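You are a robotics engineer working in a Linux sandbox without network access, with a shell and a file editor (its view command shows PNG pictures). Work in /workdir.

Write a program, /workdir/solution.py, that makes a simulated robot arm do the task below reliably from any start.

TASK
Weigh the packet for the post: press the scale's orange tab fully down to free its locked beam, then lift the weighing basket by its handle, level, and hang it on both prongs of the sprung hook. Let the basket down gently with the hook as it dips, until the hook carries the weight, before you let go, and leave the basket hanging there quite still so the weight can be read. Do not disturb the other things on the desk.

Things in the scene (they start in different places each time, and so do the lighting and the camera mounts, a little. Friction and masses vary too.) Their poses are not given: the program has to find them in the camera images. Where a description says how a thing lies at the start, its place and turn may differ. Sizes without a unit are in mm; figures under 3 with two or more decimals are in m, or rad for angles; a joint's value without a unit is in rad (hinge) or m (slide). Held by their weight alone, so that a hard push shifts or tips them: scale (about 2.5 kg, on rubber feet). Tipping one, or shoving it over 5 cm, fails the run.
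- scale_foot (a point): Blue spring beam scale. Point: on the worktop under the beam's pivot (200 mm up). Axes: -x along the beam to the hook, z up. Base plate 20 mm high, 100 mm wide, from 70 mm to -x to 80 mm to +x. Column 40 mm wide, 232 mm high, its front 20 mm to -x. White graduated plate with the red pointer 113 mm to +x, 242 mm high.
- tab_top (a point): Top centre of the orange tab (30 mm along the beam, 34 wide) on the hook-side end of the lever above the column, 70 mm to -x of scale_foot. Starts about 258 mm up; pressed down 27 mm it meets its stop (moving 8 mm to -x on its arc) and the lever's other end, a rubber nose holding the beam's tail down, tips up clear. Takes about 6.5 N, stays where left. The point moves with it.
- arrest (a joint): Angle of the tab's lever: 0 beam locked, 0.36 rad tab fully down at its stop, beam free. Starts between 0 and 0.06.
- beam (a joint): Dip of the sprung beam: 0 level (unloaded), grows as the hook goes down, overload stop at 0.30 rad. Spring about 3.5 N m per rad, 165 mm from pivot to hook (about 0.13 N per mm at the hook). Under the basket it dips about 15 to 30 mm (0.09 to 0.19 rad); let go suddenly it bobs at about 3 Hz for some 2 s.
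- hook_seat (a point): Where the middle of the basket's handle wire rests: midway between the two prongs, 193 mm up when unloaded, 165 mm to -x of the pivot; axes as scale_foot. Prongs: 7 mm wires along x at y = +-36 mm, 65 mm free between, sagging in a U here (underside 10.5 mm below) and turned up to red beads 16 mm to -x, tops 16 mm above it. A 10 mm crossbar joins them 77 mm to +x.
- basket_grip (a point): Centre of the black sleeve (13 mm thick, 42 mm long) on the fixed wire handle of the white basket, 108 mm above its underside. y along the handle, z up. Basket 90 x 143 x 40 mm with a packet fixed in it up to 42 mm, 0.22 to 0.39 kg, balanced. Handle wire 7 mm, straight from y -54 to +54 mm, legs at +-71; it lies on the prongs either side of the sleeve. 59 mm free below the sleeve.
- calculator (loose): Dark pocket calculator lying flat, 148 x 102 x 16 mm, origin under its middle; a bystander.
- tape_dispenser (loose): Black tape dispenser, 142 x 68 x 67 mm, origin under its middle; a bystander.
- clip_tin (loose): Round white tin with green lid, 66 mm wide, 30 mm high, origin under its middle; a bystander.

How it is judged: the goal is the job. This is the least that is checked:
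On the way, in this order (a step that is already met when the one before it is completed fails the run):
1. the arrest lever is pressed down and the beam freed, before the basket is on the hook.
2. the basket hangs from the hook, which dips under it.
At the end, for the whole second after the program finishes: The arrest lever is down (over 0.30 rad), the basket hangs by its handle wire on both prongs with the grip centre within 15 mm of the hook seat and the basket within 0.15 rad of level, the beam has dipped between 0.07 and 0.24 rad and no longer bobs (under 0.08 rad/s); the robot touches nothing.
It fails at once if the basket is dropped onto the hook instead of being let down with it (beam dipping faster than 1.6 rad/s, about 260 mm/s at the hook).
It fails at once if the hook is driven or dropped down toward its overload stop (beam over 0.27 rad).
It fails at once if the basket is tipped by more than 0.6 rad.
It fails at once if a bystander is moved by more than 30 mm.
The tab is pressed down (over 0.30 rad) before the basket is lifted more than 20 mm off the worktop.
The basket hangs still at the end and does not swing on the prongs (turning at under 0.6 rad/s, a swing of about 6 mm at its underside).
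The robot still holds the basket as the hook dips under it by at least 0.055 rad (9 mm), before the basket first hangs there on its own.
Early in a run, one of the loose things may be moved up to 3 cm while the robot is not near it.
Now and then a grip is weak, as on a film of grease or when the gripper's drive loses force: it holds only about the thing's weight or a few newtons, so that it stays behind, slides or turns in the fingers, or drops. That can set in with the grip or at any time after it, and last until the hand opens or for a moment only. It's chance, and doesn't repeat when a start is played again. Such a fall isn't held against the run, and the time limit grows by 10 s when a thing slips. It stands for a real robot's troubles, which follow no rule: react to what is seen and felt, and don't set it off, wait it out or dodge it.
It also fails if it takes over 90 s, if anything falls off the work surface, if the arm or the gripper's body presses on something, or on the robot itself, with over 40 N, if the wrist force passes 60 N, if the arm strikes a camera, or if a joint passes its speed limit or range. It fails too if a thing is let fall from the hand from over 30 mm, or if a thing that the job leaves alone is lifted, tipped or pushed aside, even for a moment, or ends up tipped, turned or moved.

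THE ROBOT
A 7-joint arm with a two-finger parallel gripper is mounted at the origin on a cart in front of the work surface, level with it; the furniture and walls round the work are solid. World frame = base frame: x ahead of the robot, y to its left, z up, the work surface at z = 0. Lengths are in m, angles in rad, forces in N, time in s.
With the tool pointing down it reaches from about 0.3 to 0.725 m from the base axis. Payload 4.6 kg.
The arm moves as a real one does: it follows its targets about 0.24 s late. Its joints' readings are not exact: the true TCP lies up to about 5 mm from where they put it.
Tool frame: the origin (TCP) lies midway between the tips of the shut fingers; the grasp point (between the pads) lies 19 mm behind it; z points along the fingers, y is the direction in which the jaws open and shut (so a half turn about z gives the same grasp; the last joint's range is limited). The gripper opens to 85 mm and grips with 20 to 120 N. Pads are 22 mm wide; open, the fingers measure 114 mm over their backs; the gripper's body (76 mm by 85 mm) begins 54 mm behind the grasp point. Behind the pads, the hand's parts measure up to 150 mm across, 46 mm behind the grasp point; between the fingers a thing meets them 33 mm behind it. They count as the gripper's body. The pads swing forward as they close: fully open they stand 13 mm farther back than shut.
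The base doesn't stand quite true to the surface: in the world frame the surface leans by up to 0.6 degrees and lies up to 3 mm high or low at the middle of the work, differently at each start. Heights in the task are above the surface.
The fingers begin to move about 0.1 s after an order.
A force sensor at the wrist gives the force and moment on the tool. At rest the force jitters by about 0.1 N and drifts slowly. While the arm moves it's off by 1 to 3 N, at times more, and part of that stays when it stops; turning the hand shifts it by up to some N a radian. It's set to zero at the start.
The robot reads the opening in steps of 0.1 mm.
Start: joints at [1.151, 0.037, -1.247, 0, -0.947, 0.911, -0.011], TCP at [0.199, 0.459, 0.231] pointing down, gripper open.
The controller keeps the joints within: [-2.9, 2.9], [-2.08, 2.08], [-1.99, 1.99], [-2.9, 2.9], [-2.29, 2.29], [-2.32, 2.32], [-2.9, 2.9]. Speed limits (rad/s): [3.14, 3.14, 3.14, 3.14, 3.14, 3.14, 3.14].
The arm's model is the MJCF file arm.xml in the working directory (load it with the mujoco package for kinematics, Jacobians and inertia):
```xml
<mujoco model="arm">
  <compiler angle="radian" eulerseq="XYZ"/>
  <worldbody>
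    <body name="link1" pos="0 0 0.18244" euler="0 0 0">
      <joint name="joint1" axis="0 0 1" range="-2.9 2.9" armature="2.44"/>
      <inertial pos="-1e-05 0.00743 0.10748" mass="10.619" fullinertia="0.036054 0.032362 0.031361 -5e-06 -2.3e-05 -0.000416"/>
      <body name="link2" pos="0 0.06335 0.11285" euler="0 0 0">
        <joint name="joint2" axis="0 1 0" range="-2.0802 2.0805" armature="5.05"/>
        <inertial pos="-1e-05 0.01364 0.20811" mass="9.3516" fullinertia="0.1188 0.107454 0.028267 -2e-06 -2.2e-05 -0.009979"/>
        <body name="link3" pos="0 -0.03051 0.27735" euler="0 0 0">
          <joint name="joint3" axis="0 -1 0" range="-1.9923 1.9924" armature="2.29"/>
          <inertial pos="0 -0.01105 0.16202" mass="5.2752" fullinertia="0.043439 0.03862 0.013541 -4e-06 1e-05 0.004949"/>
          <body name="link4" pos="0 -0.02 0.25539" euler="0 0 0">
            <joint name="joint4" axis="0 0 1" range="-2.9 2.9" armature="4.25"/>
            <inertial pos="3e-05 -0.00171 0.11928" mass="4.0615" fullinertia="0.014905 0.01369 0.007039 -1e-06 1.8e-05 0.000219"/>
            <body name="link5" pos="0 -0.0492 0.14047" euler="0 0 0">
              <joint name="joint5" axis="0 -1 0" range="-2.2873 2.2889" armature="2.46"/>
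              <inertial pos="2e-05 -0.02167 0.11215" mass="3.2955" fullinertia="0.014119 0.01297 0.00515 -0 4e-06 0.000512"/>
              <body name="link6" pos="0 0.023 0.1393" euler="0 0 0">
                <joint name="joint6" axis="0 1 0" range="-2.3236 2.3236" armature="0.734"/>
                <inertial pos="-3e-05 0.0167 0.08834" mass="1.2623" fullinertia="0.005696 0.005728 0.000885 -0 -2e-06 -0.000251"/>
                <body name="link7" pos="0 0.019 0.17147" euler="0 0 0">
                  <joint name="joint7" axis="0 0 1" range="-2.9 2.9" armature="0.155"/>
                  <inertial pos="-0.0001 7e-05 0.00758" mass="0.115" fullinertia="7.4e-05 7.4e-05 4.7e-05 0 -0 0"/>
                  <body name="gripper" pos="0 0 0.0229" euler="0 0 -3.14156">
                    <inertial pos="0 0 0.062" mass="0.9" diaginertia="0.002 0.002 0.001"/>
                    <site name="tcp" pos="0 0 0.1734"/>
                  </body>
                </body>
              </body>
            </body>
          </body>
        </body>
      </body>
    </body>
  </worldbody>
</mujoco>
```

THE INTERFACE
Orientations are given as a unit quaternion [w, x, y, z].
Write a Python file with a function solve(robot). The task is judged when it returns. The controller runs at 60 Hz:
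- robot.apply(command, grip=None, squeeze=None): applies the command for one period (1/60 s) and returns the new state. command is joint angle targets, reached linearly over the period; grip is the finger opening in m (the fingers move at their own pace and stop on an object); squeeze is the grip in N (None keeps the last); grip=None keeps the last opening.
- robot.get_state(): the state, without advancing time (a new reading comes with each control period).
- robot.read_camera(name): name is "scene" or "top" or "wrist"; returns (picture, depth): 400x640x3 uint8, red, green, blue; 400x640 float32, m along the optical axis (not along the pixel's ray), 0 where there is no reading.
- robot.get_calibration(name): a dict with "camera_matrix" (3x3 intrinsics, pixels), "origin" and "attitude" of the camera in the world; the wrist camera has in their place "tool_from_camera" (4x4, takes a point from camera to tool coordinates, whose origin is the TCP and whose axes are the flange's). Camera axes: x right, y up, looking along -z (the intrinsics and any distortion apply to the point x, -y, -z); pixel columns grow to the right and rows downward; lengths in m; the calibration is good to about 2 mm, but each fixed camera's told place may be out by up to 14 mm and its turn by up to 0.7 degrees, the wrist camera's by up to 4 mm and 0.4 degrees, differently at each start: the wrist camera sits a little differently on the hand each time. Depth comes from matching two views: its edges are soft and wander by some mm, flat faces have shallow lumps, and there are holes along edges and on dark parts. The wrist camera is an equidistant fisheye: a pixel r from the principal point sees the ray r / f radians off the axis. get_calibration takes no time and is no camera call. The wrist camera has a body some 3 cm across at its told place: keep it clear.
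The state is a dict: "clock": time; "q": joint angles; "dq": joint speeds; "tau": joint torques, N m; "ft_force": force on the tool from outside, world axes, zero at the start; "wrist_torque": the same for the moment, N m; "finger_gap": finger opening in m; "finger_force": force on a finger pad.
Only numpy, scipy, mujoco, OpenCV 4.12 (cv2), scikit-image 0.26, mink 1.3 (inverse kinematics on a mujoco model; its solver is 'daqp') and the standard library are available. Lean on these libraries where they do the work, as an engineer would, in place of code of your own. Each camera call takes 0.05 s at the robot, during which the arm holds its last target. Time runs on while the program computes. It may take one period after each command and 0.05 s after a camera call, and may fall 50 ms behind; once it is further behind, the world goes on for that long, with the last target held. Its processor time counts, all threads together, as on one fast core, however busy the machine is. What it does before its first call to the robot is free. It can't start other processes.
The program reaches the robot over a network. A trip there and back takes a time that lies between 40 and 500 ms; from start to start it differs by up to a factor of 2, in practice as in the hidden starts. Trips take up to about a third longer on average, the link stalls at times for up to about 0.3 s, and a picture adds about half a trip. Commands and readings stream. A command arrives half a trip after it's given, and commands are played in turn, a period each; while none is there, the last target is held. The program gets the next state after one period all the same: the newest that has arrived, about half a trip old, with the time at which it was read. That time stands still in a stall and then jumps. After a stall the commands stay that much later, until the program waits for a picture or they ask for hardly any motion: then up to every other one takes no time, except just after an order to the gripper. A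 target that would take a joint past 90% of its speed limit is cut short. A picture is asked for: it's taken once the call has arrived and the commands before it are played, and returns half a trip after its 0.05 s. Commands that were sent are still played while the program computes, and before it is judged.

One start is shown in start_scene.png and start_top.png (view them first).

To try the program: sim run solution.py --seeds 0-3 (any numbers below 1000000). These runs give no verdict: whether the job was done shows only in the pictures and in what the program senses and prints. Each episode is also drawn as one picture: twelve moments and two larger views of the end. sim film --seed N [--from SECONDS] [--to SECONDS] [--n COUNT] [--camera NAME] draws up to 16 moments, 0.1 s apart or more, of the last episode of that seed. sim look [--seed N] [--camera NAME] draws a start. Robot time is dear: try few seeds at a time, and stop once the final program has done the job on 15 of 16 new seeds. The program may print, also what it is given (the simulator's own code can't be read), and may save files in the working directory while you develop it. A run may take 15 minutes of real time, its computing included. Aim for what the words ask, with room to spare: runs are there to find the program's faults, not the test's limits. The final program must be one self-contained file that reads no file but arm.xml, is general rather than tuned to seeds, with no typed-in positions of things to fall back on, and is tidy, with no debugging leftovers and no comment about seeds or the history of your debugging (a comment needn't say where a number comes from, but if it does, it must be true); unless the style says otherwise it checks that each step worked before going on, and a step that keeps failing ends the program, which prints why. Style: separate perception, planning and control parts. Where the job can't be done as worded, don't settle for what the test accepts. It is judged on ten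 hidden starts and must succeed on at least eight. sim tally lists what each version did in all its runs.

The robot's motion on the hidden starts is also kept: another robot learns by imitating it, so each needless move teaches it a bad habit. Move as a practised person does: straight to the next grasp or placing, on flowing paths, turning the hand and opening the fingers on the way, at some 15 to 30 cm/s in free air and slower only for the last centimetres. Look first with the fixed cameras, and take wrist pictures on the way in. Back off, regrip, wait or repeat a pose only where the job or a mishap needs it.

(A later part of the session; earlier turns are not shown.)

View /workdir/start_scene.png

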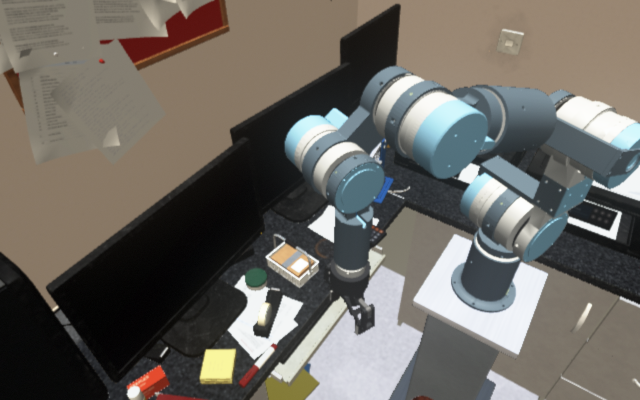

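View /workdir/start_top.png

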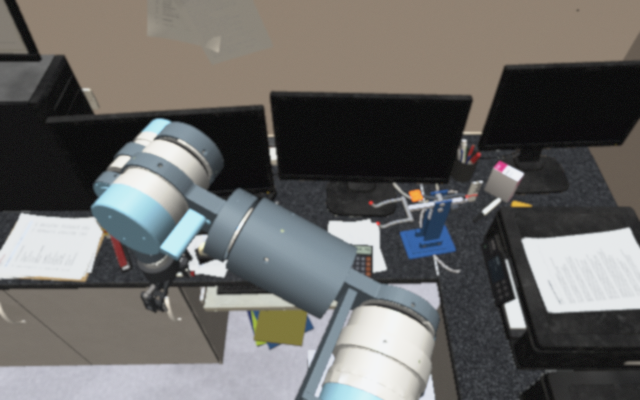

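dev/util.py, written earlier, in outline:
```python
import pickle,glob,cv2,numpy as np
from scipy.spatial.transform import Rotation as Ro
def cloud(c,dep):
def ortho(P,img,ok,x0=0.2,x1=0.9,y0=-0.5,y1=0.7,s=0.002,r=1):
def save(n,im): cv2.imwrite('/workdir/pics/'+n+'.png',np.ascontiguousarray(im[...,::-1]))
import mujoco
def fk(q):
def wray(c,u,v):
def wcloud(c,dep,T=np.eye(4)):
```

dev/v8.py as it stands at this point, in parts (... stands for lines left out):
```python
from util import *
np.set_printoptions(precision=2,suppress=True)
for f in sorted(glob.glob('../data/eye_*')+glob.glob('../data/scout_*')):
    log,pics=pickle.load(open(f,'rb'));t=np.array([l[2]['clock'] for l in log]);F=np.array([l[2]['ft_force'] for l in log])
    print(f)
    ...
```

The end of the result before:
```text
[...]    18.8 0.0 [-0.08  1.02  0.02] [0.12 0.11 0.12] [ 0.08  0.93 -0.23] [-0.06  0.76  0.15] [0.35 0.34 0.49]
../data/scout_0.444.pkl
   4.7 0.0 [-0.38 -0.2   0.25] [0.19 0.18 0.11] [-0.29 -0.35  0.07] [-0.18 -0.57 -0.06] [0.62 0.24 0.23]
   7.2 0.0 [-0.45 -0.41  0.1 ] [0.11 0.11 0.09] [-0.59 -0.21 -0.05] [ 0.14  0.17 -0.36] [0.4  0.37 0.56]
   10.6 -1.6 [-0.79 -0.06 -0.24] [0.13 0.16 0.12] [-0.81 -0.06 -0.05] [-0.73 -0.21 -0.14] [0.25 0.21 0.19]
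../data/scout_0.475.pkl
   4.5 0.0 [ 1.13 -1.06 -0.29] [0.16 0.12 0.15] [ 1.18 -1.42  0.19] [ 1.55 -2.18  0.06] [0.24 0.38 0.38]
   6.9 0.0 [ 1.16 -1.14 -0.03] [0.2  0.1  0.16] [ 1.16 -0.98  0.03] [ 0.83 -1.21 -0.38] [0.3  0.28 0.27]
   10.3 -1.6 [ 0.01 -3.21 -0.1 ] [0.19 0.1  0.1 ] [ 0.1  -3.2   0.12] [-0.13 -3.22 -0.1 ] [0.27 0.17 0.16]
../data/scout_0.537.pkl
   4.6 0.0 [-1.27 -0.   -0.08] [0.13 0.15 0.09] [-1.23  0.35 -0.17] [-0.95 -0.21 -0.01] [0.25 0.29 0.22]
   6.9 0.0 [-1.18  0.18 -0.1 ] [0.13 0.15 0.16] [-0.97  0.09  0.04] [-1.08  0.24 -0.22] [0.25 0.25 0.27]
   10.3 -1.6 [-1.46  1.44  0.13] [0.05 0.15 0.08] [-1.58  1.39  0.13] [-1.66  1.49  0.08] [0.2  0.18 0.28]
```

```bash
cd /workdir; cat > solution.py <<'E'
"""Weigh the packet: free the scale's beam, then hang the basket on its sprung hook.

Parts: geometry, perception, planning, control, and the job that ties them together.

Frames (4x4, z up):
  hook    origin at the unloaded hook seat, x along the beam towards the column
  basket  origin at the centre of the sleeve, x along the handle
A hand pose is the vector (x, y, z, yaw, pitch, roll) of the TCP. With zero pitch and roll
the hand points down and yaw is the bearing of its camera side; pitch leans the hand away
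from the camera side, roll leans it to the left of it.
"""
from collections import deque, namedtuple
from itertools import product

import cv2
import mink
import mujoco
import numpy as np
from scipy import ndimage
from scipy.spatial import cKDTree
from scipy.spatial.transform import Rotation

cv2.setNumThreads(1)


class Failure(Exception):
    """The job cannot go on."""


class Mishap(Exception):
    """A step went wrong in a way that another attempt may put right."""


# ======================================================================== geometry

UP = np.array([0.0, 0.0, 1.0])
POINT_DOWN = np.diag([1.0, -1.0, -1.0])

SEAT_HEIGHT = 0.193
BEAM_PIVOT = np.array([0.165, 0.0, 0.007])          # hook frame
LEVER_PIVOT = np.array([0.165, 0.0, 0.0295])        # hook frame
TAB_TOP = np.array([0.095, 0.0, 0.065])             # hook frame, beam locked
LEVER_STOP = 0.36
HOOK_RATE = 130.0                                   # N/m at the seat

SLEEVE_HEIGHT = 0.108
PACKET_TOP = -0.066                                 # basket frame
PACKET_HALF = np.array([0.055, 0.036])

PAD_FACE_X = 0.0103                                 # tool frame: side of the pads facing the camera
PAD_ROOT_Z = -0.0375                                # tool frame: rear edge of the shut pads
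FINGERTIP = np.array([[x, y, 0.0] for x in (-0.011, 0.011) for y in (-0.007, 0.007)])


def frame(position=(0, 0, 0), yaw=0.0):
    c, s = np.cos(yaw), np.sin(yaw)
    T = np.eye(4)
    T[:2, :2] = [[c, -s], [s, c]]
    T[:3, 3] = position
    return T


def moved(T, points):
    return points @ T[:3, :3].T + T[:3, 3]


def local(T, points):
    return (points - T[:3, 3]) @ T[:3, :3]


def heading(T):
    return np.arctan2(T[1, 0], T[0, 0])


def tilt(T):
    return np.arccos(np.clip(T[2, 2], -1, 1))


def wrap(angle):
    return (angle + np.pi) % (2 * np.pi) - np.pi


def levelled(T):
    return frame(T[:3, 3], heading(T))


def facing(basket, yaw):
    """The basket's frame, or its half turn, whichever has its x nearer to the bearing yaw."""
    return basket if np.cos(heading(basket) - yaw) >= 0 else basket @ frame(yaw=np.pi)


def dipped(point, pivot, angle):
    """A point of the beam or the lever (hook frame) once its hook-side end is down by angle."""
    return pivot + Rotation.from_rotvec([0, -angle, 0]).apply(point - pivot)


def hand_rotation(poses):
    return Rotation.from_euler("ZXY", poses[..., [3, 5, 4]] * [1, -1, -1]).as_matrix() @ POINT_DOWN


def hand_frame(pose):
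    T = frame(pose[:3])
    T[:3, :3] = hand_rotation(pose)
    return T


def hand_pose(T, near_yaw):
    yaw, roll, pitch = Rotation.from_matrix(T[:3, :3] @ POINT_DOWN).as_euler("ZXY")
    return np.r_[T[:3, 3], near_yaw + wrap(yaw - near_yaw), -pitch, -roll]


def shifted(pose, offset):
    return pose + np.r_[offset, 0, 0, 0]


def backed_off(pose, distance):
    return shifted(pose, -distance * hand_rotation(pose)[:, 2])


# ====================================================================== perception

class Shape:
    """A thing's visible surface as a union of small spheres, for fitting to depth points."""

    def __init__(self, *parts):
        self.spheres = np.vstack(parts)
        self.tree = cKDTree(self.spheres[:, :3])
        self.low = self.spheres[:, :3].min(0)
        self.high = self.spheres[:, :3].max(0)

    @staticmethod
    def wire(corners, radius):
        corners = np.array(corners) / 1000
        runs = [np.linspace(a, b, int(np.linalg.norm(b - a) / 0.0005) + 2)
                for a, b in zip(corners, corners[1:])]
        centres = np.vstack(runs)
        return np.c_[centres, np.full(len(centres), radius / 1000)]

    @staticmethod
    def plate(half, top, radius=0.003):
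        x, y = (np.arange(-h + radius, h - radius + 1e-6, 0.001) for h in half)
        return np.array([[a, b, top - radius, radius] for a in x for b in y])

    def around(self, T, points, margin):
        p = local(T, points)
        return np.all((p > self.low - margin) & (p < self.high + margin), axis=1)

    def match(self, T, points, reach):
        """Each point in the shape's frame, its distance from the surface and the normal there."""
        p = local(T, points)
        distance, index = self.tree.query(p, distance_upper_bound=reach + 0.007)
        found = np.isfinite(distance)
        p, distance, spheres = p[found], distance[found], self.spheres[index[found]]
        return p, distance - spheres[:, 3], (p - spheres[:, :3]) / (distance[:, None] + 1e-9)

    def fit(self, T, points, eye, gates):
        """Robust ICP from the guess T. Returns the frame and the points that lie on the shape."""
        for gate in gates:
            p, error, normal = self.match(T, points, gate)
            sight = local(T, eye) - p
            seen = np.sum(normal * sight, axis=1) > 0.2 * np.linalg.norm(sight, axis=1)
            weight = np.clip(1 - (error / gate) ** 2, 0, 1) ** 2 * (seen | (gate > 0.005))
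            J = np.c_[normal, np.cross(p, normal)]
            damping = np.diag([1, 1, 1, 0.005, 0.005, 0.005])
            step = np.linalg.solve(J.T @ (J * weight[:, None]) + damping, J.T @ (weight * error))
            update = frame(step[:3])
            update[:3, :3] = Rotation.from_rotvec(step[3:]).as_matrix()
            T = T @ update
        return T, p[np.abs(error) < 0.002]


PRONG_PROFILE = [(-16, 11.5), (-11, 2), (-6, -4.5), (-2, -7), (2, -7), (8, -4.5), (20, 2),
                 (38, 7), (77, 7)]
ARCH_PROFILE = [(71, -68), (71, -17), (66, -5), (54, 0)]

HOOK = Shape(
    *(Shape.wire([(x, y, z) for x, z in PRONG_PROFILE], 3.5) for y in (-36, 36)),
    Shape.wire([(77, -36, 7), (77, 36, 7)], 5))

BASKET = Shape(
    *(Shape.wire([(side * x, 0, z) for x, z in ARCH_PROFILE + [(21, 0)]], 3.5) for side in (-1, 1)),
    Shape.wire([(-20, 0, 0), (20, 0, 0)], 6.5),
    Shape.wire([(x * 66.5, y * 42.5, -70) for x, y in ((1, 1), (1, -1), (-1, -1), (-1, 1), (1, 1))], 2.5),
    Shape.plate(PACKET_HALF, PACKET_TOP))

COARSE_TO_FINE = (0.016, 0.012, 0.008, 0.006, 0.004, 0.004, 0.003, 0.003, 0.0025, 0.0025, 0.0025, 0.0025)


class Camera:
    """A camera's rays and mount. The mount is in the world, or in the tool for the wrist camera."""

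    def __init__(self, calibration):
        self.K = calibration["camera_matrix"]
        self.on_hand = "tool_from_camera" in calibration
        v, u = np.mgrid[:400, :640]
        x, y = (u - self.K[0, 2]) / self.K[0, 0], (v - self.K[1, 2]) / self.K[1, 1]
        if self.on_hand:
            self.mount = np.array(calibration["tool_from_camera"], float)
            angle = np.hypot(x, y) + 1e-9
            x, y = x * np.tan(angle) / angle, y * np.tan(angle) / angle
        else:
            self.mount = frame(calibration["origin"])
            self.mount[:3, :3] = Rotation.from_quat(calibration["attitude"], scalar_first=True).as_matrix()
        self.rays = np.dstack([x, -y, -np.ones_like(x)]).astype(np.float32)

    def cloud(self, depth, T):
        return cv2.transform(self.rays * depth[..., None], T[:3])

    def fisheye_pixels(self, tool_points):
        p = local(self.mount, tool_points)
        r = np.hypot(p[..., 0], p[..., 1])
        scale = np.arctan2(r, -p[..., 2]) / r
        return ((self.K[0, 2] + self.K[0, 0] * scale * p[..., 0]).astype(np.float32),
                (self.K[1, 2] - self.K[1, 1] * scale * p[..., 1]).astype(np.float32))


class View:
    """One picture as coloured world points, without the hand's own if it is a wrist picture."""

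    def __init__(self, camera, picture, depth, hand):
        T = hand @ camera.mount if camera.on_hand else camera.mount
        self.eye = T[:3, 3]
        self.hand = hand
        self.points = camera.cloud(depth, T)
        self.hsv = cv2.cvtColor(picture, cv2.COLOR_RGB2HSV)
        self.z = self.points[..., 2]
        self.valid = depth > 0
        kernel = np.ones((3, 3), np.uint8)
        spread = cv2.dilate(depth, kernel) - cv2.erode(np.where(self.valid, depth, np.float32(9)), kernel)
        self.smooth = spread < 0.003 + 0.025 * depth
        if camera.on_hand:
            tool = camera.cloud(depth, camera.mount)
            fingers = cv2.inRange(tool, (-0.018, -0.06, -0.2), (0.018, 0.06, 0.008))
            body = cv2.inRange(tool, (-0.045, -0.08, -0.2), (0.04, 0.08, -0.04))
            self.valid &= (fingers | body) == 0

    def coloured(self, low, high):
        return self.valid & (cv2.inRange(self.hsv, low, high) > 0)

    def near(self, centre, radius, low, high):
        """Mask of the box reaching radius around centre, between two heights."""
        x, y = float(centre[0]), float(centre[1])
        box = cv2.inRange(self.points, (x - radius, y - radius, float(low)), (x + radius, y + radius, float(high)))
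        return self.valid & (box > 0)


def thinned(points, count):
    return points[::max(1, len(points) // count)].astype(float)


def wrist_mount_error(camera, picture, depth):
    """Where the shut pads appear in the tool frame, less where they really are."""
    tool = camera.cloud(depth, camera.mount)
    face = (cv2.inRange(tool, (-0.005, -0.005, -0.030), (0.025, 0.005, -0.012)) > 0) & (depth > 0)
    if face.sum() < 50:
        raise Mishap("the finger pads are not in the wrist picture")
    x = float(np.median(tool[face][:, 0]))
    y, z = np.arange(-0.02, 0.02, 0.0002), np.arange(-0.05, -0.012, 0.0002)
    grid = np.dstack([np.full((len(z), len(y)), x), *np.meshgrid(y, z)])
    grey = cv2.remap(picture.mean(2, dtype=np.float32), *camera.fisheye_pixels(grid), cv2.INTER_LINEAR)

    # Across the fingers: two light pads with a dark seam between them.
    across = grey[z > -0.028].mean(0)
    centres = y[np.abs(y) < 0.008]
    off = np.abs(y - centres[:, None])
    pads, seam = (off > 0.0016) & (off < 0.006), off < 0.0013
    best = np.argmax(pads @ across / pads.sum(1) - seam @ across / seam.sum(1))

    # Along them: the pads' sides end where their lit rear faces begin.
    along = grey[:, (off[best] > 0.002) & (off[best] < 0.0045)].mean(1)
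    edge = ndimage.gaussian_filter1d(along, 2, order=1)
    root = z[np.argmin(np.where(np.abs(z - PAD_ROOT_Z) < 0.007, edge, np.inf))]
    return np.array([x - PAD_FACE_X, centres[best], root - PAD_ROOT_Z])


def find_tab(view):
    """The points of the largest orange patch at the tab's height within the arm's reach."""
    mask = view.coloured((6, 120, 130), (28, 255, 255)) & view.near((0, 0), 0.75, 0.21, 0.30)
    count, labels, stats, _ = cv2.connectedComponentsWithStats(mask.astype(np.uint8))
    if count < 2 or stats[1:, cv2.CC_STAT_AREA].max() < 15:
        raise Mishap("the orange tab is not in sight")
    return view.points[labels == 1 + np.argmax(stats[1:, cv2.CC_STAT_AREA])].astype(float)


def spot_scale(view):
    """The hook's frame, roughly, from a fixed camera: the tab and the line of the beam."""
    tab = np.median(find_tab(view), axis=0)
    upper = view.near(tab, 0.19, tab[2] - 0.085, tab[2] + 0.01)
    beam = view.points[upper & (view.hsv[..., 2] > 70)][:, :2]
    column = view.points[upper & view.coloured((95, 100, 30), (125, 255, 255))][:, :2]
    if len(column) < 10:
        raise Mishap("no blue column beside the orange tab")
    axis = column.mean(0) - tab[:2]
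    for width in (0.07, 0.05, 0.04):
        across = np.array([-axis[1], axis[0]]) / np.linalg.norm(axis)
        band = beam[np.abs((beam - tab[:2]) @ across) < width]
        line = np.linalg.svd(band - band.mean(0), full_matrices=False)[2][0]
        axis = line * np.sign(line @ axis)
    return frame([tab[0], tab[1], SEAT_HEIGHT + TAB_TOP[2]], np.arctan2(axis[1], axis[0])) @ frame(-TAB_TOP)


def fit_hook(view, guess, gates=COARSE_TO_FINE):
    """The hook's frame from a wrist picture, starting at a guess within a centimetre or so."""
    z = guess[2, 3]
    points = view.points[view.near(guess[:3, 3], 0.12, z - 0.02, z + 0.025) & view.smooth]
    points = thinned(points[HOOK.around(guess, points, 0.018)], 1200)
    hook, on_wire = HOOK.fit(guess, points, view.eye, gates)
    on_prongs = np.sum(on_wire[:, 0] < 0.06)
    if on_prongs < 60 or len(on_wire) - on_prongs < 30 or tilt(hook) > 0.08:
        raise Mishap("the hook's prongs could not be made out")
    return levelled(hook)


def measure_scale(view, rough):
    """The hook's frame and the lever's angle, from a wrist picture taken above the tab."""
    tab = np.median(find_tab(view), axis=0)
    points = thinned(view.points[view.near(tab, 0.14, tab[2] - 0.075, tab[2] - 0.042) & view.smooth], 500)
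    guesses = [frame(tab + 0.002 * UP, heading(rough) + turn) @ frame(-TAB_TOP)
               for turn in np.arange(-0.6, 0.61, 0.05)]
    hook = fit_hook(view, max(guesses, key=lambda T: len(HOOK.match(T, points, 0.001)[0])))
    return hook, lever_angle(view, hook)


def lever_angle(view, hook):
    """The arrest lever's angle, from the height of the tab's top face."""
    tab = local(hook, find_tab(view))
    tab = tab[np.abs(tab[:, 1]) < 0.012] - LEVER_PIVOT
    if len(tab) < 15:
        raise Mishap("the orange tab is not over the beam")
    angles = np.arange(-0.05, 0.45, 0.004)
    normals = np.c_[-np.sin(angles), np.zeros_like(angles), np.cos(angles)]
    on_face = np.abs(thinned(tab, 400) @ normals.T - (TAB_TOP - LEVER_PIVOT)[2])
    return angles[np.argmax(np.exp(-(on_face / 0.0015) ** 2).sum(0))]


def spot_basket(view):
    """The basket's frame, roughly: the best match of the tan packet's outline, seen from above."""
    cell, span, size = 0.005, 0.8, 20
    tan = view.points[view.coloured((9, 55, 100), (26, 190, 255)) & view.near((0, 0), span - cell, 0.02, 0.18)]
    tan = tan[np.hypot(tan[:, 0], tan[:, 1]) < span]
    if len(tan) < 60:
        raise Mishap("the basket is not in sight")
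    cells = np.rint((tan[:, :2] - tan[:, :2].min(0)) / cell).astype(int) + size
    grid = np.zeros(cells.max(0) + size + 1, np.float32)
    grid[cells[:, 0], cells[:, 1]] = 1
    x, y = np.mgrid[-size:size + 1, -size:size + 1] * cell
    matches = []
    for yaw in np.arange(0, np.pi, np.pi / 24):
        along, across = np.abs(x * np.cos(yaw) + y * np.sin(yaw)), np.abs(y * np.cos(yaw) - x * np.sin(yaw))
        outside = np.maximum(along - PACKET_HALF[0], across - PACKET_HALF[1])
        template = np.clip(-outside / cell, -1, 1) * (outside < 0.025)
        template /= template.clip(0).sum()
        _, score, _, (j, i) = cv2.minMaxLoc(cv2.matchTemplate(grid, template.astype(np.float32), cv2.TM_CCORR))
        matches.append((score, yaw, i, j))
    score, yaw, i, j = max(matches)
    if score < 0.25:
        raise Mishap("the basket is not in sight")
    centre = tan[:, :2].min(0) + np.array([i, j]) * cell
    top = np.median(tan[np.linalg.norm(tan[:, :2] - centre, axis=1) < 0.06, 2])
    return frame([*centre, top - PACKET_TOP], yaw)


def fit_basket(view, guess):
    """The basket's frame from a wrist picture, starting at a guess within a centimetre or so."""
    z = guess[2, 3]
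    points = view.points[view.near(guess[:3, 3], 0.11, z - 0.1, z + 0.03) & view.smooth]
    points = points[BASKET.around(guess, points, 0.018)]
    high = local(guess, points)[:, 2] > PACKET_TOP + 0.03
    points = np.vstack([thinned(points[high], 600), thinned(points[~high], 1200)])
    basket, on_shape = BASKET.fit(guess, points, view.eye, COARSE_TO_FINE)
    if np.sum(on_shape[:, 2] > -0.02) < 100 or np.sum(on_shape[:, 2] < PACKET_TOP + 0.003) < 300:
        raise Mishap("the basket's handle could not be made out")
    return basket


def measure_basket(view):
    """The basket's frame from a wrist picture, wherever it stands or hangs."""
    guess = spot_basket(view)
    packet = view.points[view.near(guess[:3, 3], 0.05, 0.02, 0.18) & view.smooth
                         & view.coloured((9, 55, 100), (26, 190, 255))]
    packet = thinned(packet, 600)
    for _ in range(4):
        centre = packet.mean(0)
        normal = np.linalg.svd(packet - centre, full_matrices=False)[2][2]
        error = np.abs((packet - centre) @ normal)
        packet = packet[error <= 2.5 * np.median(error)]
    top = guess[:3, 3] + PACKET_TOP * UP
    guess[:3, :3] = Rotation.align_vectors(normal * np.sign(normal[2]), UP)[0].as_matrix() @ guess[:3, :3]
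    guess[:3, 3] = top - PACKET_TOP * guess[:3, 2]
    return fit_basket(view, guess)


def find_obstacles(view, links, hook, basket=None):
    """Points that stand well above the desk and belong to neither arm, scale nor basket."""
    cell = 0.008
    mask = view.near((0, 0), 0.85, 0.055, 0.6) & view.smooth
    points = view.points[::2, ::2][mask[::2, ::2]]
    keys = np.floor(points / cell).astype(np.int64) @ [1, 1000, 1000000]
    points = points[np.unique(keys, return_index=True)[1]].astype(float)
    keep = cKDTree(links).query(points, distance_upper_bound=0.14)[0] > 0.14
    keep &= ~np.all(np.abs(local(hook, points) - [0.13, 0, -0.06]) < [0.18, 0.056, 0.18], axis=1)
    if basket is not None:
        keep &= ~np.all(np.abs(local(basket, points) - [0, 0, -0.04]) < [0.095, 0.06, 0.075], axis=1)
    points = points[keep]
    return points[cKDTree(points).query(points, 6, distance_upper_bound=0.02)[0][:, -1] < 0.02]


# ======================================================================== planning

FREE_SPEED = 0.28
CARRY_SPEED = 0.22
TURN_SPEED = 1.4
GRIP_DEPTH = 0.020                  # sleeve behind the fingertips
THREAD_HEIGHT = 0.036               # handle above the seat, so the prongs pass between it and the packet
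WRIST_RANGE = 2.7
PITCHES = (0.0, 0.15, 0.3, 0.45)
ROLLS = (0.12, 0.28, 0.44)          # always away from the column, to keep the knuckles off the tab

# Spheres (x, y, z, radius) that cover the hand, its camera and the wrist, and the basket.
HAND_SPHERES = np.array([
    [0, 0, -0.02, 0.025], [0, -0.045, -0.085, 0.028], [0, 0.045, -0.085, 0.028], [0, 0, -0.11, 0.048],
    [0, 0, -0.17, 0.05], [0, 0, -0.23, 0.05], [0, 0, -0.29, 0.055], [0, 0, -0.37, 0.085],
    [0.082, -0.02, -0.143, 0.026]])
BASKET_SPHERES = np.array(
    [[x, y, z, 0.01] for x in (-0.06, 0, 0.06) for y in (-0.036, 0.036) for z in (-0.075, -0.098)]
    + [[x, 0, z, 0.005] for x in (-0.07, 0.07) for z in (-0.015, -0.04, -0.07)])

Leg = namedtuple("Leg", "pose speed")
Hold = namedtuple("Hold", "grasp_yaw hang_yaw hand")    # hand: the tool's frame in the basket's


class Obstacles:
    def __init__(self, *clouds):
        self.tree = cKDTree(np.vstack([np.empty((0, 3)), *clouds]))

    def crowding(self, poses, spheres, margin):
        """How far the tool-frame spheres intrude on the margin: mean square over the hand poses."""
        poses = np.atleast_2d(poses)
        centres = np.einsum("nij,kj->nki", hand_rotation(poses), spheres[:, :3]) + poses[:, None, :3]
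        distance = self.tree.query(centres, distance_upper_bound=margin + spheres[:, 3].max())[0]
        return np.mean(np.clip(1 - (distance - spheres[:, 3]).min(1) / margin, 0, None) ** 2)


def carried_spheres(hold):
    return np.c_[local(hold.hand, BASKET_SPHERES[:, :3]), BASKET_SPHERES[:, 3]]


def wrist_yaws(position, yaw):
    """The hand's yaws along a line, either way round, that the last joint can reach at position."""
    bearing = np.arctan2(position[1], position[0])
    turns = (wrap(yaw - bearing), wrap(yaw + np.pi - bearing))
    return [bearing + turn for turn in sorted(turns, key=abs) if abs(turn) < WRIST_RANGE]


def plan_tab_lookout(hook, obstacles):
    """A pose above the tab, jaws along the beam, leaning only as far as the camera needs room."""
    tab = moved(hook, TAB_TOP)
    yaw = wrist_yaws(tab, heading(hook) + np.pi / 2)[0]

    def cost(pitch):
        poses = [np.r_[tab + z * UP, yaw, pitch, 0] for z in (-0.03, 0.05)]
        return 10 * obstacles.crowding(poses, HAND_SPHERES, 0.06) + pitch

    return backed_off(np.r_[moved(hook, TAB_TOP - [0.015, 0, 0]), yaw, min(PITCHES, key=cost), 0], 0.06)


def press_pose(hook, angle, attitude):
    """The pose in which the shut fingertips touch the middle of the tab at a lever angle."""
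    top = dipped(TAB_TOP, LEVER_PIVOT, angle)
    normal = hook[:3, :3] @ (dipped(TAB_TOP + UP, LEVER_PIVOT, angle) - top)
    pose = np.r_[moved(hook, top), attitude]
    return shifted(pose, normal * np.max(-FINGERTIP @ hand_rotation(pose).T @ normal))


def grasp_pose(basket, hold):
    return hand_pose(facing(basket, hold.grasp_yaw) @ hold.hand, hold.grasp_yaw)


def hang_pose(hook, hold, place, turn=0.0):
    """The pose that holds the basket level, with its sleeve at a place in the hook's frame."""
    return hand_pose(frame(moved(hook, np.asarray(place)), hold.hang_yaw + turn) @ hold.hand, hold.hang_yaw)


def plan_hold(basket, hook, yaw_now, obstacles):
    """The side and lean of the hand on the sleeve that leave room both at the basket and at the hook."""
    prongs = Obstacles(moved(hook, HOOK.spheres[::10, :3]))
    options = []
    for grasp_yaw, hang_yaw, pitch, roll in product(
            wrist_yaws(basket[:3, 3], heading(basket)), wrist_yaws(hook[:3, 3], heading(hook) + np.pi / 2),
            PITCHES, ROLLS):
        if pitch + roll > 0.62:
            continue
        side = np.sign(np.sin(hang_yaw - heading(hook)))
        hand = hand_frame(backed_off(np.array([0, 0, 0, 0, pitch, side * roll]), -GRIP_DEPTH))
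        hold = Hold(grasp_yaw, hang_yaw, hand)
        grasp = grasp_pose(basket, hold)
        at_basket = [grasp, backed_off(grasp, 0.07), shifted(grasp, 0.07 * UP)]
        at_hook = [hang_pose(hook, hold, place) for place in ([-0.05, 0, THREAD_HEIGHT], [0, 0, -0.03])]
        crowding = (obstacles.crowding(at_basket, HAND_SPHERES, 0.045)
                    + obstacles.crowding(at_hook, HAND_SPHERES, 0.04)
                    + prongs.crowding(at_basket, HAND_SPHERES[1:], 0.03))
        turning = abs(grasp_yaw - yaw_now) + abs(hang_yaw - grasp_yaw)
        options.append((20 * crowding + 0.25 * turning + pitch + roll, hold))
    return min(options, key=lambda option: option[0])[1]


def plan_via(start, end, crowding):
    """A pose between two others, on the straight line unless crowding(poses) favours a bend."""
    options = []
    for share, inward, rise in product((0.25, 0.6), (0, 0.03, 0.06, 0.1), (0, 0.03)):
        via = start + share * (end - start)
        via = shifted(via, np.r_[-inward * via[:2] / np.linalg.norm(via[:2]), rise])
        poses = np.vstack([np.linspace(start, via, 6)[1:], np.linspace(via, end, 7)[1:-1]])
        options.append((10 * crowding(poses) + 4 * (inward + rise), via))
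    return min(options, key=lambda option: option[0])[1]


def plan_threading(hook, hold, obstacles):
    """Poses before the hook, at its beads and over its seat, and the sideways offset at the seat.

    Each is in line with the beam unless the basket needs room, and then only as far
    off it as the prongs and the fingers allow.
    """
    spheres = carried_spheres(hold)
    poses = []
    for x, slack, twist in ((-0.085, 0.08, 0.4), (-0.035, 0.014, 0.2), (0.0, 0.007, 0.1)):
        def cost(option):
            pose = hang_pose(hook, hold, [x, option[0] * slack, THREAD_HEIGHT], option[1] * twist)
            return 10 * obstacles.crowding(pose, spheres, 0.012 + 0.15 * slack) + np.abs(option).sum()

        side, turn = (0, 0)
        if cost((0, 0)) > 0:
            side, turn = min(product(np.linspace(-1, 1, 9), (-1, 0, 1)), key=cost)
        poses.append(hang_pose(hook, hold, [x, side * slack, THREAD_HEIGHT], turn * twist))
    return poses, side * slack


def seat_at(dip, side):
    """The seat's place in the hook's frame when it is down by dip."""
    return dipped(np.array([0.0, side, 0.0]), BEAM_PIVOT, dip / BEAM_PIVOT[0])


def trajectory(start, legs, rounding):
    """A pose per period along the legs, with corners and changes of speed rounded over some seconds."""
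    poses = np.array([start] + [leg.pose for leg in legs])
    steps = np.diff(poses, axis=0)
    spans = np.maximum(np.linalg.norm(steps[:, :3], axis=1) / [leg.speed for leg in legs],
                       np.linalg.norm(steps[:, 3:], axis=1) / TURN_SPEED)
    knots = np.r_[0, np.cumsum(spans + 1e-6)]
    window = np.hanning(2 * round(rounding / PERIOD / 2) + 1)
    times = np.arange(-rounding, knots[-1] + rounding + 2 * PERIOD, PERIOD)
    return np.column_stack([np.convolve(np.interp(times, knots, column), window / window.sum(), "valid")
                            for column in poses.T])


# ========================================================================= control

PERIOD = 1 / 60
LEAD = 0.09                         # targets run this far ahead, against the arm's lag
FORCE_LIMIT = 35.0


class Kinematics:
    def __init__(self):
        self.model = mujoco.MjModel.from_xml_path("arm.xml")
        self.data = mujoco.MjData(self.model)
        self.configuration = mink.Configuration(self.model)
        self.reach = mink.FrameTask("tcp", "site", position_cost=1.0, orientation_cost=0.5)
        self.posture = mink.PostureTask(self.model, cost=2e-3 * np.array([0, 1, 1, 1, 1, 1, 0]))
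        self.limits = [mink.ConfigurationLimit(self.model, min_distance_from_limits=0.06)]

    def begin_at(self, q):
        self.configuration.update(q)
        self.posture.set_target(q)

    def hand(self, q):
        self.data.qpos[:] = q
        mujoco.mj_kinematics(self.model, self.data)
        T = frame(self.data.site_xpos[0])
        T[:3, :3] = self.data.site_xmat[0].reshape(3, 3)
        return T

    def links(self, q):
        """Points along the arm, from its base to the TCP."""
        tcp = self.hand(q)[:3, 3]
        joints = np.vstack([self.data.xpos, tcp])
        return np.vstack([np.linspace(a, b, 8) for a, b in zip(joints, joints[1:])])

    def joints(self, pose):
        """Joint angles for a pose close to the previous one."""
        self.reach.set_target(mink.SE3.from_matrix(hand_frame(pose)))
        for _ in range(2):
            step = mink.solve_ik(self.configuration, [self.reach, self.posture], 1.0, "daqp",
                                 damping=1e-6, limits=self.limits)
            self.configuration.integrate_inplace(step, 1.0)
        return self.configuration.q


class Arm:
    """Streams hand poses to the robot and keeps its latest readings."""

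    def __init__(self, robot, kinematics):
        self.robot = robot
        self.kinematics = kinematics
        self.state = robot.get_state()
        self.readings = deque([self.state], maxlen=60)
        kinematics.begin_at(self.state["q"])
        self.pose = hand_pose(self.hand, self.state["q"][0])
        self.opening = self.squeeze = None

    @property
    def hand(self):
        return self.kinematics.hand(self.state["q"])

    @property
    def gap(self):
        return self.state["finger_gap"]

    def force(self, count=6):
        return np.mean([state["ft_force"] for state in list(self.readings)[-count:]], axis=0)

    def grip(self, opening, squeeze=None):
        self.opening, self.squeeze = opening, squeeze

    def step(self, pose, lead=LEAD):
        """One period towards pose. The lead is dropped where the motion may have to stop short."""
        target = self.kinematics.joints(pose + lead * (pose - self.pose) / PERIOD)
        self.pose = pose
        state = self.robot.apply(target, grip=self.opening, squeeze=self.squeeze)
        self.opening = self.squeeze = None
        if state["clock"] > self.state["clock"]:
            self.readings.append(state)
        self.state = state

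    def follow(self, legs, rounding=0.5, stop=None, limit=12.0):
        """Move along the legs. Returns False if stop() ended the move early."""
        for pose in trajectory(self.pose, legs, rounding):
            self.step(pose)
            if np.linalg.norm(self.force(3)) > limit:
                self.give_way()
                raise Mishap("the hand met something unexpected")
            if stop is not None and stop():
                return False
        return True

    def give_way(self):
        """Take the target back to where the hand was last felt to be, eased off along the force."""
        force = self.force(3)
        felt = shifted(hand_pose(self.hand, self.pose[3]), 0.008 * force / np.linalg.norm(force))
        for pose in np.linspace(self.pose, felt, 10):
            self.step(pose, lead=0)
        self.wait(0.6)

    def wait(self, seconds, until=None):
        for _ in range(round(seconds / PERIOD)):
            self.step(self.pose)
            if until is not None and until():
                return True
        return False

    def settle(self, tolerance=0.002):
        target = hand_frame(self.pose)

        def arrived():
            error = self.hand - target
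            return np.linalg.norm(error[:3, 3]) + 0.15 * np.linalg.norm(error[:3, :3]) < tolerance

        if not self.wait(2.0, arrived):
            raise Mishap("the hand did not reach its pose")

    def picture(self, name):
        picture, depth = self.robot.read_camera(name)
        self.state = self.robot.get_state()
        return picture, depth


# ============================================================================= job

ATTEMPTS = 4
APPROACH_GAP = 0.045
RELEASE_GAP = 0.028
SQUEEZE = 60.0
HELD_GAP = (0.009, 0.017)


class Job:
    def __init__(self, robot):
        self.arm = Arm(robot, Kinematics())
        self.cameras = {name: Camera(robot.get_calibration(name)) for name in ("top", "scene", "wrist")}
        self.clouds = {}
        self.hook = self.basket = self.hold = self.obstacles = None
        self.empty_force = None

    def say(self, text):
        print(f"{self.arm.state['clock']:5.1f} s  {text}")

    def run(self):
        self.insist("finding the scale", self.find_scale)
        self.insist("freeing the beam", self.free_beam)
        self.insist("hanging the basket", self.weigh)

    def insist(self, name, step):
        for attempt in range(ATTEMPTS):
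            try:
                return step(attempt > 0)
            except Mishap as mishap:
                self.say(f"{name}: {mishap}")
        raise Failure(f"{name} failed {ATTEMPTS} times")

    # ---- looking

    def look(self, name):
        if name == "wrist":
            self.arm.settle()
        return View(self.cameras[name], *self.arm.picture(name), self.arm.hand)

    def note_obstacles(self, name, view, basket=None):
        links = self.arm.kinematics.links(self.arm.state["q"])
        self.clouds[name] = find_obstacles(view, links[:1] if name == "wrist" else links, self.hook, basket)

    def find_scale(self, again):
        view = self.look("top")
        self.hook = spot_scale(view)
        self.clouds["top"] = find_obstacles(view, self.arm.kinematics.links(self.arm.state["q"]), self.hook)

    # ---- the tab

    def free_beam(self, again):
        arm = self.arm
        arm.grip(0.0, 40.0)
        lookout = plan_tab_lookout(self.hook, Obstacles(self.clouds["top"]))
        arm.follow([Leg(lookout, FREE_SPEED)], rounding=0.6, limit=FORCE_LIMIT if again else 12.0)
        scene = self.look("scene")
        arm.settle()
        wrist = self.cameras["wrist"]
        picture, depth = arm.picture("wrist")
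        wrist.mount[:3, 3] -= wrist_mount_error(wrist, picture, depth)
        view = View(wrist, picture, depth, arm.hand)
        self.hook, angle = measure_scale(view, self.hook)
        self.basket = spot_basket(scene)
        self.note_obstacles("scene", scene, self.basket)
        self.note_obstacles("wrist", view, self.basket)
        self.say(f"hook at {self.hook[:3, 3].round(4)} {heading(self.hook):.3f}, lever at {angle:.2f} rad")
        self.press_tab(angle)

    def press_tab(self, start_angle):
        """Push the tab down along its arc, the last millimetres slowly, until its stop is felt."""
        arm, attitude = self.arm, self.arm.pose[3:]

        def at(angle):
            return press_pose(self.hook, angle, attitude)

        rest = arm.force(3)[2]
        arc = [Leg(at(angle), 0.04) for angle in np.linspace(start_angle, LEVER_STOP - 0.01, 6)]
        arm.follow([Leg(shifted(at(start_angle), 0.008 * UP), 0.15), *arc], rounding=0.3, limit=FORCE_LIMIT)
        stop = at(LEVER_STOP)
        free = arm.follow([Leg(shifted(stop, -0.008 * UP), 0.006)], rounding=0.1, limit=FORCE_LIMIT,
                          stop=lambda: arm.force(2)[2] - rest > 12.0)
        short = arm.hand[2, 3] - stop[2]
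        if free or short > 0.003:
            raise Mishap("the tab's stop was not felt where it should be")
        self.say(f"tab pressed to its stop ({short * 1000:.1f})")

    # ---- the basket

    def weigh(self, again):
        if again:
            self.find_basket_again()
        else:
            self.go_to_basket()
        self.take_basket()
        self.carry_to_hook()
        self.let_down()
        self.let_go()

    def go_to_basket(self):
        """From the tab, over the prongs, to just above the sleeve."""
        arm = self.arm
        self.obstacles = Obstacles(*self.clouds.values())
        self.hold = plan_hold(self.basket, self.hook, arm.pose[3], self.obstacles)
        lookout = backed_off(grasp_pose(self.basket, self.hold), 0.075)
        self.say(f"basket {self.basket[:3, 3].round(3)} lookout {lookout.round(2)} hang {self.hold.hang_yaw:.2f}")
        off_tab = shifted(arm.pose, 0.025 * UP)
        prongs = Obstacles(moved(self.hook, HOOK.spheres[::10, :3]))
        via = plan_via(off_tab, lookout, lambda poses: self.obstacles.crowding(poses, HAND_SPHERES, 0.04)
                       + 3 * prongs.crowding(poses, HAND_SPHERES[:3], 0.03))

        def open_on_the_way():
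            if arm.pose[2] > off_tab[2] - 0.002 or np.linalg.norm(arm.pose[:2] - off_tab[:2]) > 0.05:
                arm.grip(APPROACH_GAP)

        arm.follow([Leg(off_tab, 0.12), Leg(via, FREE_SPEED), Leg(lookout, FREE_SPEED)],
                   stop=open_on_the_way, limit=FORCE_LIMIT)
        view = self.look("wrist")
        self.basket = measure_basket(view)

    def find_basket_again(self):
        raise Failure("no recovery yet")

    def take_basket(self):
        arm = self.arm
        self.say(f"basket at {self.basket[:3, 3].round(4)} {heading(self.basket):.3f} tilt {tilt(self.basket):.3f}")
        grasp = grasp_pose(self.basket, self.hold)
        arm.follow([Leg(backed_off(grasp, 0.035), 0.15), Leg(grasp, 0.09)], rounding=0.35)
        arm.settle(0.003)
        arm.grip(0.0, SQUEEZE)
        arm.wait(1.5, lambda: arm.gap < 0.024)
        self.empty_force = arm.force(12)
        arm.wait(1.0, lambda: arm.state["finger_force"] > 0.5 * SQUEEZE)
        if not HELD_GAP[0] < arm.gap < HELD_GAP[1]:
            raise Mishap("the fingers did not close on the sleeve")

    def carry(self, legs, rounding):
        if not self.arm.follow(legs, rounding, stop=lambda: self.arm.gap < HELD_GAP[0]):
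            raise Mishap("the basket slipped out of the fingers")

    def carry_to_hook(self):
        arm, hold = self.arm, self.hold
        nearby = Obstacles(self.clouds["wrist"])
        entry = plan_threading(self.hook, hold, nearby)[0][0]
        raised = shifted(arm.pose, 0.07 * UP)
        spheres = carried_spheres(hold)
        via = plan_via(raised, entry, lambda poses: self.obstacles.crowding(poses, HAND_SPHERES, 0.04)
                       + self.obstacles.crowding(poses, spheres, 0.025))
        self.carry([Leg(raised, 0.15), Leg(via, CARRY_SPEED), Leg(entry, CARRY_SPEED)], rounding=0.6)

        view = self.look("wrist")
        expected = view.hand @ np.linalg.inv(hold.hand)
        basket = fit_basket(view, expected)
        change = np.linalg.inv(expected) @ basket
        self.say(f"in hand {(change[:3, 3] * 1000).round(1)} {Rotation.from_matrix(change[:3, :3]).as_rotvec().round(3)}"
                 f" lever {lever_angle(view, self.hook):.3f}")
        self.hold = hold._replace(hand=np.linalg.inv(basket) @ view.hand)

    def let_down(self):
        """Thread the handle over the prongs, then sink with the hook until it carries the weight."""
        arm, hook, hold = self.arm, self.hook, self.hold
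        (_, at_beads, over_seat), side = plan_threading(hook, hold, Obstacles(self.clouds["wrist"]))
        self.carry([Leg(at_beads, 0.15), Leg(over_seat, 0.1), Leg(hang_pose(hook, hold, [0, side, 0.012]), 0.07)],
                   rounding=0.35)
        level = hang_pose(hook, hold, [0, side, 0])[2]
        dip, speed, estimates = -0.012, 0.0, deque(maxlen=18)
        for _ in range(round(6 / PERIOD)):
            felt_dip = level - arm.hand[2, 3]
            borne = (self.empty_force - arm.state["ft_force"])[2]
            estimates.append(felt_dip + borne / HOOK_RATE)
            goal = min(np.mean(estimates), 0.038)
            speed += 0.2 * (np.clip(4 * (goal - dip), -0.015, 0.03) - speed)
            dip += speed * PERIOD
            place = seat_at(dip, side) if dip > 0 else [0, side, -dip]
            arm.step(hang_pose(hook, hold, place))
            if arm.gap < HELD_GAP[0]:
                raise Mishap("the basket slipped out of the fingers")
            if abs(goal - felt_dip) < 0.001 and abs(goal - dip) < 0.001 and dip > 0.01:
                break
        else:
            raise Mishap("the hook did not take the weight")
        self.say(f"hook carries the basket at a dip of {dip * 1000:.1f} mm {(arm.force(12) - self.empty_force).round(2)}")

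    def let_go(self):
        arm = self.arm
        expected = arm.hand @ np.linalg.inv(self.hold.hand)
        for opening in np.linspace(arm.gap - 0.001, arm.gap + 0.004, 20):
            arm.grip(opening)
            arm.step(arm.pose)
        arm.grip(RELEASE_GAP)
        if not arm.wait(1.5, lambda: arm.gap > RELEASE_GAP - 0.006):
            raise Mishap("the fingers did not open")
        arm.follow([Leg(backed_off(arm.pose, 0.03), 0.1), Leg(backed_off(arm.pose, 0.075), 0.18)], rounding=0.35)
        for _ in range(4):
            basket = fit_basket(self.look("wrist"), expected)
            self.say(f"hangs {(local(self.hook, basket[:3, 3]) * 1000).round(1)} "
                     f"{Rotation.from_matrix(expected[:3, :3].T @ basket[:3, :3]).as_rotvec().round(3)} {tilt(basket):.3f}"
                     f" from {(local(self.hook, expected[:3, 3]) * 1000).round(1)}")


def solve(robot):
    job = Job(robot)
    try:
        job.run()
    except Failure as failure:
        job.say(f"stopped: {failure}")
E
cd dev; cat > t1.py <<'E'
import sys,time;sys.path.insert(0,'..')
from util import *
import solution as S, os
os.chdir('..');np.set_printoptions(precision=4,suppress=True);kin=S.Kinematics()
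prof=[];obs=[]
for f in sorted(glob.glob('data/eye_*')+glob.glob('data/scout_*')):
    log,pics=pickle.load(open(f,'rb'));print(f)
    cams={p[0]:S.Camera(p[1]) for p in pics[:3]}
    V=lambda j:S.View(cams[pics[j][0]],pics[j][2],pics[j][3],fk(pics[j][5]['q']))
    rough=S.spot_scale(V(2));print(' rough',rough[:3,3],round(S.heading(rough),3))
    t=time.time();e=S.wrist_mount_error(cams['wrist'],*pics[3][2:4]);cams['wrist'].mount[:3,3]-=e;print(' mount',e,time.time()-t)
    for j in range(3,len(pics)):
        if pics[j][0]!='wrist' or ('scout' in f and j==7):continue
        t=time.time();v=V(j);t1=time.time()
        try:
            h,a=S.measure_scale(v,rough);print('  hook',h[:3,3],round(S.heading(h),3),round(a,3),'t %.3f %.3f'%(t1-t,time.time()-t1))
            p=S.local(h,v.points[v.valid&v.smooth]);prof.append(p[(abs(abs(p[:,1])-.036)<.0012)&(abs(p[:,2])<.02)&(abs(p[:,0]-.03)<.06)])
        except S.Mishap as m: print('  ',m)
    if 'scout' in f:
        b=S.spot_basket(V(4));print(' scene',b[:3,3],round(S.heading(b),3))
        t=time.time();o=[S.find_obstacles(V(2),kin.links(pics[2][5]['q']),rough),S.find_obstacles(V(4),kin.links(pics[4][5]['q']),h,b),S.find_obstacles(V(3),np.zeros((1,3)),h,b)];print(time.time()-t,[len(x) for x in o])
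        obs.append(scat(np.vstack(o),np.vstack([np.tile(c,(len(x),1)) for x,c in zip(o,([255,0,0],[0,255,0],[255,255,255]))]),(1,0),(-.6,.7,.1,.8),1000))
        for j in (3,6,7):
            t=time.time()
            try: b=S.measure_basket(V(j));print('  basket',b[:3,3],round(S.heading(b),3),round(S.tilt(b),3),time.time()-t)
            except S.Mishap as m: print('  ',m)
p=np.vstack(prof);im=scat(p,np.full((len(p),3),255),(0,2),(-.03,.1,-.02,.02),10000)
for x,z in S.PRONG_PROFILE: cv2.circle(im,(int((x+30)*10),int((20-z)*10)),35,(255,0,0))
save('s',np.vstack([im[:,:1299]]+[o[:,:1299] for o in obs[:2]]))
E
python t1.py
```

View /workdir/pics/s.png

```text
data/eye_0.421.pkl
 rough [ 0.4205 -0.0552  0.193 ] -1.547
 mount [-0.0005  0.0004 -0.0021] 0.013398408889770508
  hook [ 0.4254 -0.0492  0.1875] -1.641 0.046 t 0.010 0.037
  hook [ 0.4259 -0.0502  0.1865] -1.64 0.034 t 0.010 0.041
  hook [ 0.4289 -0.0512  0.1868] -1.645 0.038 t 0.009 0.035
  hook [ 0.4278 -0.0486  0.1864] -1.635 0.034 t 0.009 0.026
   the hook's prongs could not be made out
data/eye_0.459.pkl
 rough [ 0.4744 -0.0081  0.193 ] -1.759
 mount [0.0017 0.0014 0.0017] 0.012500286102294922
  hook [ 0.4808 -0.0031  0.1899] -1.833 0.018 t 0.009 0.038
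  hook [ 0.4821 -0.0038  0.1893] -1.825 0.01 t 0.009 0.043
  hook [ 0.4824 -0.0036  0.1895] -1.82 0.014 t 0.009 0.034
  hook [ 0.4822 -0.0033  0.1889] -1.812 0.006 t 0.009 0.026
   the hook's prongs could not be made out
data/eye_0.546.pkl
 rough [ 0.5627 -0.0688  0.193 ] -1.909
 mount [-0.0002  0.0004  0.0029] 0.013109207153320312
  hook [ 0.5826 -0.0764  0.1934] -1.977 0.022 t 0.010 0.042
  hook [ 0.5819 -0.0766  0.193 ] -1.975 0.018 t 0.012 0.065
  hook [ 0.5825 -0.0773  0.1932] -1.98 0.018 t 0.012 0.055
  hook [ 0.5813 -0.075   0.1937] -1.974 0.026 t 0.010 0.028
   the hook's prongs could not be made out
data/scout_0.444.pkl
 rough [ 0.4413 -0.0419  0.193 ] -1.39
 mount [-0.0042  0.001   0.0003] 0.013236045837402344
  hook [ 0.4485 -0.014   0.1898] -1.478 0.006 t 0.009 0.034
  hook [ 0.4498 -0.0135  0.1892] -1.485 -0.006 t 0.010 0.036
 scene [0.4304 0.2655 0.0969] 1.571
0.06722354888916016 [10467, 10358, 2130]
  basket [0.4478 0.2459 0.1051] 1.73 0.017 0.060549259185791016
  basket [0.4473 0.2476 0.105 ] 1.663 0.005 0.0567324161529541
  basket [0.4487 0.2491 0.1052] 1.682 0.007 0.0561366081237793
data/scout_0.475.pkl
 rough [ 0.4683 -0.0856  0.193 ] -1.349
 mount [-0.0033  0.0018 -0.0009] 0.012966632843017578
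  hook [ 0.4699 -0.0773  0.1929] -1.442 0.002 t 0.010 0.036
  hook [ 0.471  -0.0774  0.1922] -1.445 -0.002 t 0.009 0.043
 scene [0.4878 0.1887 0.106 ] 2.356
0.06325840950012207 [10290, 7335, 2794]
  basket [0.5049 0.1845 0.1106] 2.393 0.02 0.05679178237915039
  basket [0.5049 0.1841 0.1101] 2.404 0.014 0.0601499080657959
  basket [0.5079 0.1844 0.1082] 2.368 0.01 0.059453725814819336
data/scout_0.537.pkl
 rough [ 0.4537 -0.0098  0.193 ] -1.603
 mount [-0.0026 -0.0022 -0.0007] 0.013916015625
  hook [ 0.4683 -0.0245  0.1912] -1.694 0.002 t 0.009 0.040
  hook [ 0.4698 -0.0245  0.1906] -1.7 0.002 t 0.013 0.036
 scene [0.5501 0.2504 0.0922] 1.963
0.06124567985534668 [11006, 7226, 2030]
  basket [0.5448 0.2376 0.1055] 1.966 0.01 0.0562291145324707
  basket [0.5438 0.2433 0.1051] 1.98 0.011 0.06166410446166992
  basket [0.5465 0.2434 0.1042] 2.007 0.008 0.06134462356567383
```

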